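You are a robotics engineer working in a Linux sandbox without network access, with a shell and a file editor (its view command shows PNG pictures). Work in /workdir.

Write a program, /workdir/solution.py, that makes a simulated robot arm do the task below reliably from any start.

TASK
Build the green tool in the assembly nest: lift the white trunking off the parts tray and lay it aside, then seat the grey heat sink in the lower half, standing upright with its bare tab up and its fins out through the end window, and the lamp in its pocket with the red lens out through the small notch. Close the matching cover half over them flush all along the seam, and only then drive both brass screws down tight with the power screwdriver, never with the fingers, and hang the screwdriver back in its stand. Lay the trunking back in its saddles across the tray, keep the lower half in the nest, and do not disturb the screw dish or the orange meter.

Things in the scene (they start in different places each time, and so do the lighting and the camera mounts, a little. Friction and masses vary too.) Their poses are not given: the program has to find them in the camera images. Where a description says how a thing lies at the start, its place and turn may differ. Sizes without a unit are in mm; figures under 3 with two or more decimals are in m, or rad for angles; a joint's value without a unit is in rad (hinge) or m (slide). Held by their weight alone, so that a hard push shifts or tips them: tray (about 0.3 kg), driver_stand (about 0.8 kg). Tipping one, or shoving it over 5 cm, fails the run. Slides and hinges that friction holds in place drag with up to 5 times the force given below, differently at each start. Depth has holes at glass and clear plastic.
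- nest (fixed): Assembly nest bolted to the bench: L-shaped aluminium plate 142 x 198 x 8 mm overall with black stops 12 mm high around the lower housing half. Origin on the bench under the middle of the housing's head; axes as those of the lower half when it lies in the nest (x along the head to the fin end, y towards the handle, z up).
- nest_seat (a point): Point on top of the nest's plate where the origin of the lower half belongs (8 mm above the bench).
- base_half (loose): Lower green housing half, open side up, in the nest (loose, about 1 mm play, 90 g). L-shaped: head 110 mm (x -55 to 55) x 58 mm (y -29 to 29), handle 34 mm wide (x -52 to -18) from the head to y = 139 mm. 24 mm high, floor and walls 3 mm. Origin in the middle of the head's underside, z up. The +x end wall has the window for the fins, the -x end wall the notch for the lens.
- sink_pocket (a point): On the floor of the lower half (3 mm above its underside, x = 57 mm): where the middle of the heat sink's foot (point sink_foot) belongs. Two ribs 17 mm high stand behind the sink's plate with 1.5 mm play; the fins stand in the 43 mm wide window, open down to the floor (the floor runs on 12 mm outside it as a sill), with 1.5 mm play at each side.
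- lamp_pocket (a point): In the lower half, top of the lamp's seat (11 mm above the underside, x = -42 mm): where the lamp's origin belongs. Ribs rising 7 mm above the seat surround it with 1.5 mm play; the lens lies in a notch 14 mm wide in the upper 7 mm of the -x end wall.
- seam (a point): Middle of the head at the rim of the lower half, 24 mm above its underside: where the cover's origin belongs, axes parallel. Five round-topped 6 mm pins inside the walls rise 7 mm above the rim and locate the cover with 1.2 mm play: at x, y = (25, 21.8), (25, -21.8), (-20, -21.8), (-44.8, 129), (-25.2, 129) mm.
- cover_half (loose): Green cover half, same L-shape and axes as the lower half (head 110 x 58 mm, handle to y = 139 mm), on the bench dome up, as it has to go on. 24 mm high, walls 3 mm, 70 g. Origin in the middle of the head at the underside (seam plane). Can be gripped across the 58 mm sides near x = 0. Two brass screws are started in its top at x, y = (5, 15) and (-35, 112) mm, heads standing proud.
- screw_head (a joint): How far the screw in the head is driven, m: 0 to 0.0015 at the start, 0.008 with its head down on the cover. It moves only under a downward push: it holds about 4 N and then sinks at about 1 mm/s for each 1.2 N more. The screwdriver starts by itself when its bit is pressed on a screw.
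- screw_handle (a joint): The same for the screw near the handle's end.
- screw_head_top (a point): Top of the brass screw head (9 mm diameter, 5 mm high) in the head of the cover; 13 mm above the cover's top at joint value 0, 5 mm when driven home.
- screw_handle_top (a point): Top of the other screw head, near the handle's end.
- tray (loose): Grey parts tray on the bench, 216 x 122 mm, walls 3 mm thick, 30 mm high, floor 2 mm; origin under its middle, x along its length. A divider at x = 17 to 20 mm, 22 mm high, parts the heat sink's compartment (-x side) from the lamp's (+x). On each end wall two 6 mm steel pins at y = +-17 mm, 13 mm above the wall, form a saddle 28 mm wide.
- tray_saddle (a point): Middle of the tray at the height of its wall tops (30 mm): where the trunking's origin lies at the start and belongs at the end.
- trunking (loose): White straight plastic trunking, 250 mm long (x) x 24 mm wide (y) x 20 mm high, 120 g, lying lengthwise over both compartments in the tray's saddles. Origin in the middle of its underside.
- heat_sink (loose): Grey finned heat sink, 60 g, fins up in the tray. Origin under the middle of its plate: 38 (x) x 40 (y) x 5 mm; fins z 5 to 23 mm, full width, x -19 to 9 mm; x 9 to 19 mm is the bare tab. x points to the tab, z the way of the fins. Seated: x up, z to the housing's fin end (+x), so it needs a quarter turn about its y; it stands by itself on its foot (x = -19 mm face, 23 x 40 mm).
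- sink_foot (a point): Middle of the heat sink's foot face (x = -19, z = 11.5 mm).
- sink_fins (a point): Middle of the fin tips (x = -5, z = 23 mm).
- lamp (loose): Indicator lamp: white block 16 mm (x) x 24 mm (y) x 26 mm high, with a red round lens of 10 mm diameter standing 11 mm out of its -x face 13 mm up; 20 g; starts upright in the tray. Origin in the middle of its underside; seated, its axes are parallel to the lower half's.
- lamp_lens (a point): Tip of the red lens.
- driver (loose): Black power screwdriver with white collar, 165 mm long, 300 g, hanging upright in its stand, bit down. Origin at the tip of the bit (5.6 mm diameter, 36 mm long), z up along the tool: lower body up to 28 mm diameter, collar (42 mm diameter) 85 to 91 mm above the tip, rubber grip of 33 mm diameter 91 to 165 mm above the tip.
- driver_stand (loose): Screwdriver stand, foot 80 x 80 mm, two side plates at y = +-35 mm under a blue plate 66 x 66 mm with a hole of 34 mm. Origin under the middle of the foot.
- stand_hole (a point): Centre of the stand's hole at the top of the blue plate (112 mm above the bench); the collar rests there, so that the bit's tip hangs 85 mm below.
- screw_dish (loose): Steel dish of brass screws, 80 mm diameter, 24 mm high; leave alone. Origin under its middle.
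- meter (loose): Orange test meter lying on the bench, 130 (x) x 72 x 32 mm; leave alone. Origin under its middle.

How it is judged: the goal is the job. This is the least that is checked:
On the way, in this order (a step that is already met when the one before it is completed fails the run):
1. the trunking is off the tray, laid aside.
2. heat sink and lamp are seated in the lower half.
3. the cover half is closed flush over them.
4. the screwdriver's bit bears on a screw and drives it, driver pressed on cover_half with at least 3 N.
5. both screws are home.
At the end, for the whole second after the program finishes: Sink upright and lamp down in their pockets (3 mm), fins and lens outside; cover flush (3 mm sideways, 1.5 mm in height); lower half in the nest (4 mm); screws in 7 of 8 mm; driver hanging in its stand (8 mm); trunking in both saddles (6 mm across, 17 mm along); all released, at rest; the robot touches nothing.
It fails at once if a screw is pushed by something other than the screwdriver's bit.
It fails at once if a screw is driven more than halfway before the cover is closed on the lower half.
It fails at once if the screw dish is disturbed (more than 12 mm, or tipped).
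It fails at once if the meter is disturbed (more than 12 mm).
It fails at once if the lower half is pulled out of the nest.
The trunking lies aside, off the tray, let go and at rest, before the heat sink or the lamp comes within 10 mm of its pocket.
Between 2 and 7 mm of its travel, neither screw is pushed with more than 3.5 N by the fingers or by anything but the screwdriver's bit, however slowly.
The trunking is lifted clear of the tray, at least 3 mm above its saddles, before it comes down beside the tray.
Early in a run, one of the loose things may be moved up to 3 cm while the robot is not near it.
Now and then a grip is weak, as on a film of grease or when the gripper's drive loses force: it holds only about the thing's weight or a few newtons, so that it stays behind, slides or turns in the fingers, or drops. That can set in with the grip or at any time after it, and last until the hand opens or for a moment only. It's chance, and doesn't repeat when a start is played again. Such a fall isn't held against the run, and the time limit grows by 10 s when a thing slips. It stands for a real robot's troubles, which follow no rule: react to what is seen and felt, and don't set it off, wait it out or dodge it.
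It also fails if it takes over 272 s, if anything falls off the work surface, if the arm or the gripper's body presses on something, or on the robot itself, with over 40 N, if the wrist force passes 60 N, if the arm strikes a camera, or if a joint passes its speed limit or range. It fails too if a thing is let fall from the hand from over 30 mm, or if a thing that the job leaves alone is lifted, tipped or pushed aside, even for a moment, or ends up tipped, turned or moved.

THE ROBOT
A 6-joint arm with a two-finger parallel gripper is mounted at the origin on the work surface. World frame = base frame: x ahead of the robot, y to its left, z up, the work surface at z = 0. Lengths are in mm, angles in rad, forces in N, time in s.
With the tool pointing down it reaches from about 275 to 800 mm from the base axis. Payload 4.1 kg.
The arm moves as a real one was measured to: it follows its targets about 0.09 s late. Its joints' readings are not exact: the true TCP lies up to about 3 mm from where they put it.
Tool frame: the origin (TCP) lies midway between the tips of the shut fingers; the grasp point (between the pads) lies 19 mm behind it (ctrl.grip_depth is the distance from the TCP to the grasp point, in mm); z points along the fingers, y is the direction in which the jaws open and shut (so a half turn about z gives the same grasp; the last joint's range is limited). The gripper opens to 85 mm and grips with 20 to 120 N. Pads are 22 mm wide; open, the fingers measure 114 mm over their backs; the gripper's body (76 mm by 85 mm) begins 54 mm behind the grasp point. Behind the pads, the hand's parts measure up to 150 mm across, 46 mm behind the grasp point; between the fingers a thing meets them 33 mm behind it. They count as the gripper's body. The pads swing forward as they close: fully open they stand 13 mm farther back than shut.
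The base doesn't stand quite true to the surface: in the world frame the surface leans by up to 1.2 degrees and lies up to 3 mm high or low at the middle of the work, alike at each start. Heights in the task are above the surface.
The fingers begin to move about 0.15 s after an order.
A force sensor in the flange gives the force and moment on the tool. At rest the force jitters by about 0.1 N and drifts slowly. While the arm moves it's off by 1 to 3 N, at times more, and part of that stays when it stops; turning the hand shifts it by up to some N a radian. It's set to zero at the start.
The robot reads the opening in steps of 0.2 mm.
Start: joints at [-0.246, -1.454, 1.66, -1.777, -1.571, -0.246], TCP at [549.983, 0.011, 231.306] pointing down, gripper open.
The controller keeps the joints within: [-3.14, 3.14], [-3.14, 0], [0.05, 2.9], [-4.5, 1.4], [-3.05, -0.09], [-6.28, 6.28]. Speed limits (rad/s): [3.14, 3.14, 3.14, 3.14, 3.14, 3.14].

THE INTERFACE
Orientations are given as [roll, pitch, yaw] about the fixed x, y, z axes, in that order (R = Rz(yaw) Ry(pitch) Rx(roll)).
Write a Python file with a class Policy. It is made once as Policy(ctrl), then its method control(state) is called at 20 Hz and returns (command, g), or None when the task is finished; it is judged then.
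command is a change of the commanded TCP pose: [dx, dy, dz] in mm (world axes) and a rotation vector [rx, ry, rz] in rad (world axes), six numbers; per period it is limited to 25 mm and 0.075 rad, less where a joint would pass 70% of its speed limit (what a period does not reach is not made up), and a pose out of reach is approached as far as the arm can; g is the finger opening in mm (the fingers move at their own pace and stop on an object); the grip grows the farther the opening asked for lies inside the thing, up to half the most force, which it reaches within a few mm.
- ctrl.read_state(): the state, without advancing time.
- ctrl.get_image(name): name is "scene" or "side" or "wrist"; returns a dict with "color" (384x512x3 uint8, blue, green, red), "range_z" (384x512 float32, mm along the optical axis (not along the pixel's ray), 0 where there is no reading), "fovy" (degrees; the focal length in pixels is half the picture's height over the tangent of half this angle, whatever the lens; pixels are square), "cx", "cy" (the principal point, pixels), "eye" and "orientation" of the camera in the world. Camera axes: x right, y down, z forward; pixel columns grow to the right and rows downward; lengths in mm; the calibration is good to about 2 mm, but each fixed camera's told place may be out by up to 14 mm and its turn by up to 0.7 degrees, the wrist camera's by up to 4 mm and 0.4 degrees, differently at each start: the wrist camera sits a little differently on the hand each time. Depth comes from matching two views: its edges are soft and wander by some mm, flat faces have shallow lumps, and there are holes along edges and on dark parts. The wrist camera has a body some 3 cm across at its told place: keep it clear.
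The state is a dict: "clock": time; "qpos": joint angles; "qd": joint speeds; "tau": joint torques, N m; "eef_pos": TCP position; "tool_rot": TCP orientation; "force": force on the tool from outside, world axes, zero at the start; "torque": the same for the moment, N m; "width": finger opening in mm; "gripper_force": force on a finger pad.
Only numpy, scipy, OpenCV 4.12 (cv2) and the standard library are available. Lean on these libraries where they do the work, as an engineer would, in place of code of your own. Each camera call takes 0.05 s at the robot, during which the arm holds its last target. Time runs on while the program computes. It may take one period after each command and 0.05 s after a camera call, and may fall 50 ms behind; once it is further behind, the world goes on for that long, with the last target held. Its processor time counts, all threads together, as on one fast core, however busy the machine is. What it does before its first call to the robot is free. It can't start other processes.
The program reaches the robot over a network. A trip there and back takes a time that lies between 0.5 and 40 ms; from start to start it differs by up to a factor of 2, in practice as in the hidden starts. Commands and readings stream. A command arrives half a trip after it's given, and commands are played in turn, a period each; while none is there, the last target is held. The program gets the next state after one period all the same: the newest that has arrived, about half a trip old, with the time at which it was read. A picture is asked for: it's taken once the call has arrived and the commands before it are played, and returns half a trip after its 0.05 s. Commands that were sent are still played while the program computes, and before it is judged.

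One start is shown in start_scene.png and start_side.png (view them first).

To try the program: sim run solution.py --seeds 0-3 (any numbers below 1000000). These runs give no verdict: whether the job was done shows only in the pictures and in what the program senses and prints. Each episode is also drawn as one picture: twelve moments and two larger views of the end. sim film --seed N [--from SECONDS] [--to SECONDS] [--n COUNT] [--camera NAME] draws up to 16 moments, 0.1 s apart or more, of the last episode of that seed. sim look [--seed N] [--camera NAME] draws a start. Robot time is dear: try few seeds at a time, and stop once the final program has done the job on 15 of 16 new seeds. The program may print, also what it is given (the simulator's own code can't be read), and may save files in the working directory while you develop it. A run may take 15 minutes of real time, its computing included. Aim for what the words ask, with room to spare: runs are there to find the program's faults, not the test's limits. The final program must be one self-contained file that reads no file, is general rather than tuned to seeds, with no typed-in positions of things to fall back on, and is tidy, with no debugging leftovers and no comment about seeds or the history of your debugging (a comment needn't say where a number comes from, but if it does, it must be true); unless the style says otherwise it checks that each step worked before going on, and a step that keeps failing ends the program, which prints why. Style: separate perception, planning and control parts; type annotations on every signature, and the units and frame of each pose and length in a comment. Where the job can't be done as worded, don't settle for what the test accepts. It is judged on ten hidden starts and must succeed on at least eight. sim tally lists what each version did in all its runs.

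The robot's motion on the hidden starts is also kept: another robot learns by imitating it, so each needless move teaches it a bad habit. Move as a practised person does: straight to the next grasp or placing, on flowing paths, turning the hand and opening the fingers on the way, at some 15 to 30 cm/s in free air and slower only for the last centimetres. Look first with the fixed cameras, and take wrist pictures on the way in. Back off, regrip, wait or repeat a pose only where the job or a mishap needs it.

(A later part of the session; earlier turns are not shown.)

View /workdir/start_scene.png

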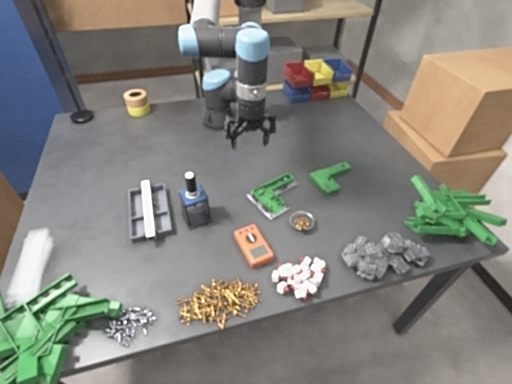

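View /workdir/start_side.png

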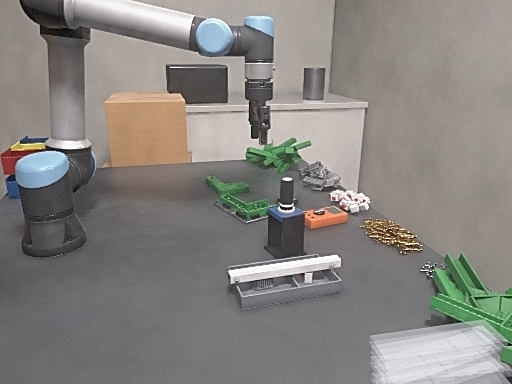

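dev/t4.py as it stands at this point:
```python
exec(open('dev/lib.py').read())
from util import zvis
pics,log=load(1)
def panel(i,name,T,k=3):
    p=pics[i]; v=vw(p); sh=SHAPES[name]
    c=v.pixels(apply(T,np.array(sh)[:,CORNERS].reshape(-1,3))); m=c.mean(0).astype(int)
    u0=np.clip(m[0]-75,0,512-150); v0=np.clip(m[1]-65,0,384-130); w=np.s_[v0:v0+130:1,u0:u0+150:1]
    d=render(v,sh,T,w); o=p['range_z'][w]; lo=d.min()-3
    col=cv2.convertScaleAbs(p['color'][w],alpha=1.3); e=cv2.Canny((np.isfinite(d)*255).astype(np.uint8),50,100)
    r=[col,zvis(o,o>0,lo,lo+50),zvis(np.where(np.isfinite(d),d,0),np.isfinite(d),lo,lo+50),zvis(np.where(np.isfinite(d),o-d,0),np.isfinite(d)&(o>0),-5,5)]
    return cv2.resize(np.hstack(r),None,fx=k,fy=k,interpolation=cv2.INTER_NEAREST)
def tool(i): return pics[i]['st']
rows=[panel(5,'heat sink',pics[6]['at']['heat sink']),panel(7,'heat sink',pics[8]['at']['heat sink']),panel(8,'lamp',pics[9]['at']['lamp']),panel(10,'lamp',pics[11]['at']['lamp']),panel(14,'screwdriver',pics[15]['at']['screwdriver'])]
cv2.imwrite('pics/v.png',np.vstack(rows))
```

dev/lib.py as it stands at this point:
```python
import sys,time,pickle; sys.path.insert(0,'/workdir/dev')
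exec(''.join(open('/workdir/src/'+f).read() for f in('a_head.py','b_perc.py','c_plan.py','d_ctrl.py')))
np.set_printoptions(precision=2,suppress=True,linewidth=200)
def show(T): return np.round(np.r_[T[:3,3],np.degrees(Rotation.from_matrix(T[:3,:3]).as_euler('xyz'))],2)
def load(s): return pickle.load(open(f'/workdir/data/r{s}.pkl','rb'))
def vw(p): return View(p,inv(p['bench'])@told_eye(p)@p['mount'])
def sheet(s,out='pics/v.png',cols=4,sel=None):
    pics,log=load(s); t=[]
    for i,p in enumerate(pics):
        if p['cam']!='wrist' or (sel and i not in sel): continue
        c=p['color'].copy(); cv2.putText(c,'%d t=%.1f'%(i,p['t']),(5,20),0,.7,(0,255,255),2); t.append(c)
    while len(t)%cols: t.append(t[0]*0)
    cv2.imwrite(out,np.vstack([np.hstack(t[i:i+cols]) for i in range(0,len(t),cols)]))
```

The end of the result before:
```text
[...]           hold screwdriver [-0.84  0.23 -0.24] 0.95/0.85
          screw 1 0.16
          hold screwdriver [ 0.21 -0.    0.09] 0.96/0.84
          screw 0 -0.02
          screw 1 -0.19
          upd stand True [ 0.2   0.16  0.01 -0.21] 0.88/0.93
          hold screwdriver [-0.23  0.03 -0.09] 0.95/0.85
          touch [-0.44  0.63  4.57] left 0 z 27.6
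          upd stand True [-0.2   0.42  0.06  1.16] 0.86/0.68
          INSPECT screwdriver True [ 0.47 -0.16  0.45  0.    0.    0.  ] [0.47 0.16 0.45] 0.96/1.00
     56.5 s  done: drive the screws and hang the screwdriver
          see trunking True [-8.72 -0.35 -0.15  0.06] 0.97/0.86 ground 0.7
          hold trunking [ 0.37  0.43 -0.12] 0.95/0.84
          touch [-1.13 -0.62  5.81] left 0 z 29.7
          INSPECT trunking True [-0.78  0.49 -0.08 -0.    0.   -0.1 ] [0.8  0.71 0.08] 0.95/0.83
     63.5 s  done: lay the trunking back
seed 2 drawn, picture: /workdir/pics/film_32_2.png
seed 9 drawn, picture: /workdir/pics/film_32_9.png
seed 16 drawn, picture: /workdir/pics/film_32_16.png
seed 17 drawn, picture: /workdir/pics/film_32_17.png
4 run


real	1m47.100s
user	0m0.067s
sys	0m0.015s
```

```bash
cd /workdir; wc -l src/*; python3 - <<'E'
exec(open('dev/lib.py').read())
def dump(s,a,b):
    pics,log=load(s); print('seed',s)
    for l in log:
        st=l['st']
        if a<=st['clock']<=b: print('%.2f'%st['clock'],st['eef_pos'],'cmdz %.1f'%(pics[-1]['bench']@l['sent'])[2,3],st['force'],'%.2f %.1f'%(st['width'],st['gripper_force']),l['out'] and l['out'][1])
dump(9,26.7,27.4); dump(9,35.6,36.5); dump(17,3.2,4.5); dump(2,28.4,29.3); dump(2,11.2,11.5); dump(16,39.65,40)
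pics,log=load(9); print([(i,p['cam'],round(p['t'],1)) for i,p in enumerate(pics)])
t=[p['color'] for p in pics if p['cam']=='wrist' and (41<p['t']<59 or 23<p['t']<24.2 or 15<p['t']<16.2)]
t+=[p['color'] for p in load(2)[0] if p['cam']=='wrist' and (11<p['t']<13 or 25<p['t']<26 or 36<p['t'])]
while len(t)%4: t.append(t[0]*0)
cv2.imwrite('pics/v.png',np.vstack([np.hstack(t[i:i+4]) for i in range(0,len(t),4)]))
E
```

View /workdir/pics/v.png

```text
  236 src/a_head.py
  523 src/b_perc.py
  286 src/c_plan.py
  720 src/d_ctrl.py
 1765 total
seed 9
26.72 [589.37 351.18  15.26] cmdz 8.8 [-1.12  1.99 -1.24] 78.03 0.0 78
26.77 [589.34 351.21  12.13] cmdz 8.0 [-1.54  2.35 -0.92] 78.03 0.0 53
26.82 [589.3  351.23   9.94] cmdz 7.7 [-0.72  1.75 -0.77] 78.03 0.0 53
26.93 [589.36 351.24   8.02] cmdz 7.7 [-1.11  2.34 -0.4 ] 77.52 0.0 53
26.98 [589.42 351.29   7.86] cmdz 7.7 [-1.38  2.19 -0.  ] 71.23 0.0 53
27.03 [589.41 351.3    7.7 ] cmdz 7.7 [-1.56  1.96  0.06] 64.09 0.0 53
27.08 [589.49 351.31   7.72] cmdz 7.7 [-13.45  -4.72  49.85] 56.95 49.9 53
27.13 [589.69 351.42   8.09] cmdz 8.0 [-1.41  2.1   6.87] 56.61 67.9 78
27.18 [589.73 351.39   8.12] cmdz 9.6 [-0.76  2.2   3.08] 56.61 67.3 78
27.23 [589.61 351.35   8.17] cmdz 13.2 [-0.88  2.26 -0.14] 56.61 67.0 78
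27.28 [589.43 351.23   8.75] cmdz 19.6 [-1.27  1.99 -1.96] 56.61 66.9 78
27.33 [589.29 351.11  10.82] cmdz 28.7 [-1.28  2.08 -1.19] 61.37 0.0 78
27.38 [589.21 351.06  15.23] cmdz 40.0 [-0.21  1.57 -1.72] 68.34 0.0 78
seed 9
35.62 [587.8  350.47  15.  ] cmdz 8.5 [-1.22  1.98 -1.23] 78.03 0.0 78
35.67 [587.78 350.48  11.84] cmdz 7.7 [-0.8   2.45 -0.72] 78.03 0.0 53
35.72 [587.76 350.49   9.65] cmdz 7.4 [-1.14  2.15 -0.75] 78.03 0.0 53
35.83 [587.77 350.55   7.73] cmdz 7.3 [-1.01  1.69 -0.31] 78.03 0.0 53
35.88 [587.82 350.58   7.52] cmdz 7.3 [-1.47  1.96 -0.42] 72.25 0.0 53
35.92 [587.86 350.57   7.41] cmdz 7.3 [-1.5   2.04 -0.28] 65.28 0.0 53
35.98 [587.87 350.58   7.36] cmdz 7.3 [-1.52  2.36  0.73] 58.14 1.3 53
36.02 [588.2  350.71   7.88] cmdz 7.3 [-0.78  2.02  0.59] 56.61 67.2 53
36.08 [588.12 350.69   7.77] cmdz 7.5 [-0.77  1.48  2.98] 56.61 67.5 53
36.12 [588.12 350.68   7.77] cmdz 8.1 [-0.61  1.33  3.14] 56.61 67.5 53
36.17 [588.09 350.67   7.79] cmdz 9.7 [-0.34  1.94  1.36] 56.61 67.2 53
36.23 [587.92 350.58   7.96] cmdz 12.4 [-1.07  1.88 -2.12] 56.61 66.9 53
36.27 [587.77 350.5    8.7 ] cmdz 16.4 [-1.21  1.72 -2.02] 56.61 66.9 53
36.33 [587.71 350.43  10.53] cmdz 21.3 [-1.12  2.19 -2.22] 56.61 66.9 53
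36.38 [587.7  350.22  13.55] cmdz 26.9 [-1.18  2.16 -1.74] 56.61 66.9 53
36.42 [587.64 349.45  17.68] cmdz 32.6 [-0.65  2.39 -1.75] 56.61 66.9 53
36.48 [587.49 347.44  22.68] cmdz 38.5 [-0.63  2.83 -1.47] 56.61 66.9 53
seed 17
3.23 [505.29 297.65  40.62] cmdz 40.2 [0.02 0.34 0.43] 47.94 0.0 19
3.28 [505.32 297.67  40.39] cmdz 40.2 [0.32 0.22 0.13] 42.16 0.0 19
3.33 [505.35 297.67  40.26] cmdz 40.2 [0.14 0.24 0.51] 34.68 0.0 19
3.38 [505.35 297.69  40.2 ] cmdz 40.2 [0.13 0.35 0.55] 27.20 0.0 19
3.43 [505.53 297.74  40.43] cmdz 40.2 [0.53 0.8  1.66] 22.44 60.2 19
3.48 [505.52 297.74  40.41] cmdz 40.3 [0.26 0.36 3.15] 22.44 60.6 19
3.53 [505.51 297.73  40.4 ] cmdz 41.0 [0.14 0.22 3.3 ] 22.44 60.6 19
3.58 [505.5  297.74  40.45] cmdz 42.6 [0.73 0.14 0.99] 22.44 60.5 19
3.63 [505.32 297.66  40.64] cmdz 45.3 [ 0.25  0.04 -0.81] 22.44 60.3 19
3.68 [505.24 297.6   41.51] cmdz 49.0 [ 0.31  0.56 -1.21] 23.63 13.5 19
3.73 [505.22 297.57  43.41] cmdz 52.9 [ 0.35  0.87 -0.46] 23.80 5.2 19
3.78 [505.27 297.5   46.35] cmdz 55.9 [ 0.68 -0.15 -0.64] 23.80 4.6 19
3.83 [505.36 297.5   49.95] cmdz 57.4 [ 0.89 -0.14  0.56] 23.80 3.8 19
3.88 [505.47 297.53  53.42] cmdz 57.0 [ 0.38 -0.22  0.32] 23.80 2.5 19
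3.93 [505.61 297.52  55.93] cmdz 55.3 [ 1.43 -0.98  1.4 ] 22.27 0.0 19
3.98 [505.67 297.57  56.93] cmdz 53.1 [0.76 0.06 0.93] 19.04 0.0 19
4.03 [505.68 297.61  56.38] cmdz 51.4 [ 0.45 -0.04  0.37] 19.04 0.0 19
4.08 [505.82 297.7   55.1 ] cmdz 51.2 [-6.55 -2.29 27.93] 19.04 14.3 19
4.13 [506.62 298.    54.73] cmdz 54.9 [-8.55 -3.34 43.46] 19.04 21.7 19
4.18 [507.11 298.13  54.72] cmdz 54.9 [-8.39 -3.7  42.56] 19.04 21.4 19
4.23 [507.15 298.2   55.4 ] cmdz 55.6 [-2.96 -1.32 14.79] 19.04 7.0 19
4.28 [507.2  298.2   55.61] cmdz 57.3 [-1.26 -0.54  7.37] 19.04 3.4 19
4.33 [507.23 298.21  55.79] cmdz 60.3 [0.74 0.33 0.82] 19.04 0.5 19
4.38 [507.1  298.11  56.48] cmdz 64.6 [ 0.47 -0.01  0.38] 19.04 0.0 19
4.43 [507.03 298.03  58.4 ] cmdz 70.0 [ 0.42 -0.45 -0.26] 19.04 0.0 19
4.48 [507.03 297.96  61.65] cmdz 76.7 [-0.09 -0.52 -0.57] 19.04 0.0 19
seed 2
28.42 [ 625.18 -245.92   13.33] cmdz 13.1 [-1.85  1.19  0.3 ] 34.17 0.0 19
28.47 [ 625.18 -245.94   13.18] cmdz 13.1 [-1.79  0.97 -0.15] 26.69 0.0 19
28.52 [ 625.4  -246.04   13.46] cmdz 13.1 [-0.78  0.53  0.98] 22.27 60.0 19
28.57 [ 625.37 -246.04   13.41] cmdz 13.3 [-1.71  0.69  2.77] 22.27 60.3 19
28.62 [ 625.36 -246.04   13.41] cmdz 13.9 [-1.36  0.78  2.47] 22.27 60.3 19
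28.67 [ 625.34 -246.01   13.44] cmdz 15.5 [-1.31  0.78  0.91] 22.27 60.2 19
28.72 [ 625.19 -245.91   13.61] cmdz 18.2 [-1.2   0.44 -0.63] 22.27 60.1 19
28.77 [ 625.11 -245.92   14.49] cmdz 22.4 [-1.75  1.15 -0.18] 23.46 21.2 19
28.82 [ 625.09 -245.87   16.38] cmdz 27.7 [-1.15  1.46 -0.36] 23.80 4.4 19
28.87 [ 625.08 -245.92   19.5 ] cmdz 33.4 [-0.72  1.69 -0.98] 23.97 1.7 19
28.92 [ 625.08 -245.95   23.86] cmdz 38.3 [-2.18  1.91 -1.34] 23.97 1.2 19
28.97 [ 625.2  -246.04   29.16] cmdz 41.3 [-2.16  1.54 -0.79] 23.12 0.0 19
29.02 [ 625.35 -246.15   34.43] cmdz 42.3 [-2.19  1.25 -0.44] 19.04 0.0 19
29.07 [ 625.49 -246.25   38.69] cmdz 42.1 [-1.39  0.82  0.23] 19.04 0.0 19
29.12 [ 625.55 -246.3    41.21] cmdz 42.2 [-1.45  0.91  0.48] 19.04 0.0 19
29.17 [ 625.55 -246.27   42.16] cmdz 43.7 [-1.82  0.94  0.41] 19.04 0.0 19
29.22 [ 625.46 -246.22   42.33] cmdz 47.1 [-1.58  0.49 -0.26] 19.04 0.0 19
29.27 [ 625.3  -246.15   42.94] cmdz 52.2 [-1.92  0.77 -0.87] 19.04 0.0 19
seed 2
11.20 [ 527.18 -115.07   88.82] cmdz 90.5 [-1.25  1.58  0.37] 37.57 60.1 35
11.25 [ 527.79 -110.67   89.44] cmdz 91.0 [-2.15  1.23 -0.32] 37.57 60.1 35
11.30 [ 528.42 -106.23   90.06] cmdz 91.5 [-1.36  1.1   0.22] 39.27 17.5 35
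11.35 [ 529.02 -101.79   90.57] cmdz 91.9 [-1.92  1.09 -0.76] 39.78 4.8 35
11.40 [529.65 -97.38  91.07] cmdz 92.2 [-1.07  0.77 -0.  ] 37.40 41.0 35
11.45 [530.23 -92.95  91.52] cmdz 92.6 [-1.44  0.82  0.16] 36.04 53.0 35
11.50 [530.86 -88.51  91.93] cmdz 92.8 [-1.43  0.67 -0.31] 36.04 53.0 35
seed 16
39.67 [ 445.2  -275.11   92.41] cmdz 105.9 [-0.09  5.49 -1.32] 56.78 66.1 53
39.73 [ 448.53 -263.13   97.49] cmdz 110.4 [-0.61  4.92 -1.37] 56.78 66.1 53
39.77 [ 451.85 -251.05  102.34] cmdz 114.6 [-0.4   4.92 -1.11] 57.63 22.1 53
39.83 [ 455.21 -238.91  106.97] cmdz 118.6 [-1.05  4.88 -0.97] 57.80 7.7 53
39.88 [ 458.56 -226.73  111.41] cmdz 122.4 [-0.85  4.7  -0.67] 56.44 70.0 53
39.92 [ 461.95 -214.42  115.58] cmdz 125.8 [-0.54  5.54 -1.25] 56.44 70.0 53
39.98 [ 465.37 -202.08  119.54] cmdz 128.5 [-1.29  5.06 -0.34] 56.44 70.0 53
[(0, 'wrist', 0.0), (1, 'scene', 0.0), (2, 'side', 0.0), (3, 'wrist', 1.7), (4, 'wrist', 6.3), (5, 'wrist', 8.5), (6, 'wrist', 12.9), (7, 'wrist', 15.9), (8, 'wrist', 18.0), (9, 'wrist', 21.1), (10, 'wrist', 23.9), (11, 'wrist', 25.5), (12, 'scene', 26.8), (13, 'wrist', 27.8), (14, 'scene', 29.0), (15, 'wrist', 30.0), (16, 'scene', 31.3), (17, 'wrist', 32.2), (18, 'scene', 33.5), (19, 'wrist', 34.5), (20, 'scene', 35.7), (21, 'wrist', 37.7), (22, 'wrist', 41.6), (23, 'wrist', 42.7), (24, 'wrist', 46.2), (25, 'wrist', 49.9), (26, 'wrist', 53.4), (27, 'wrist', 54.3), (28, 'wrist', 58.1), (29, 'wrist', 59.8), (30, 'wrist', 62.4), (31, 'wrist', 65.1)]
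```

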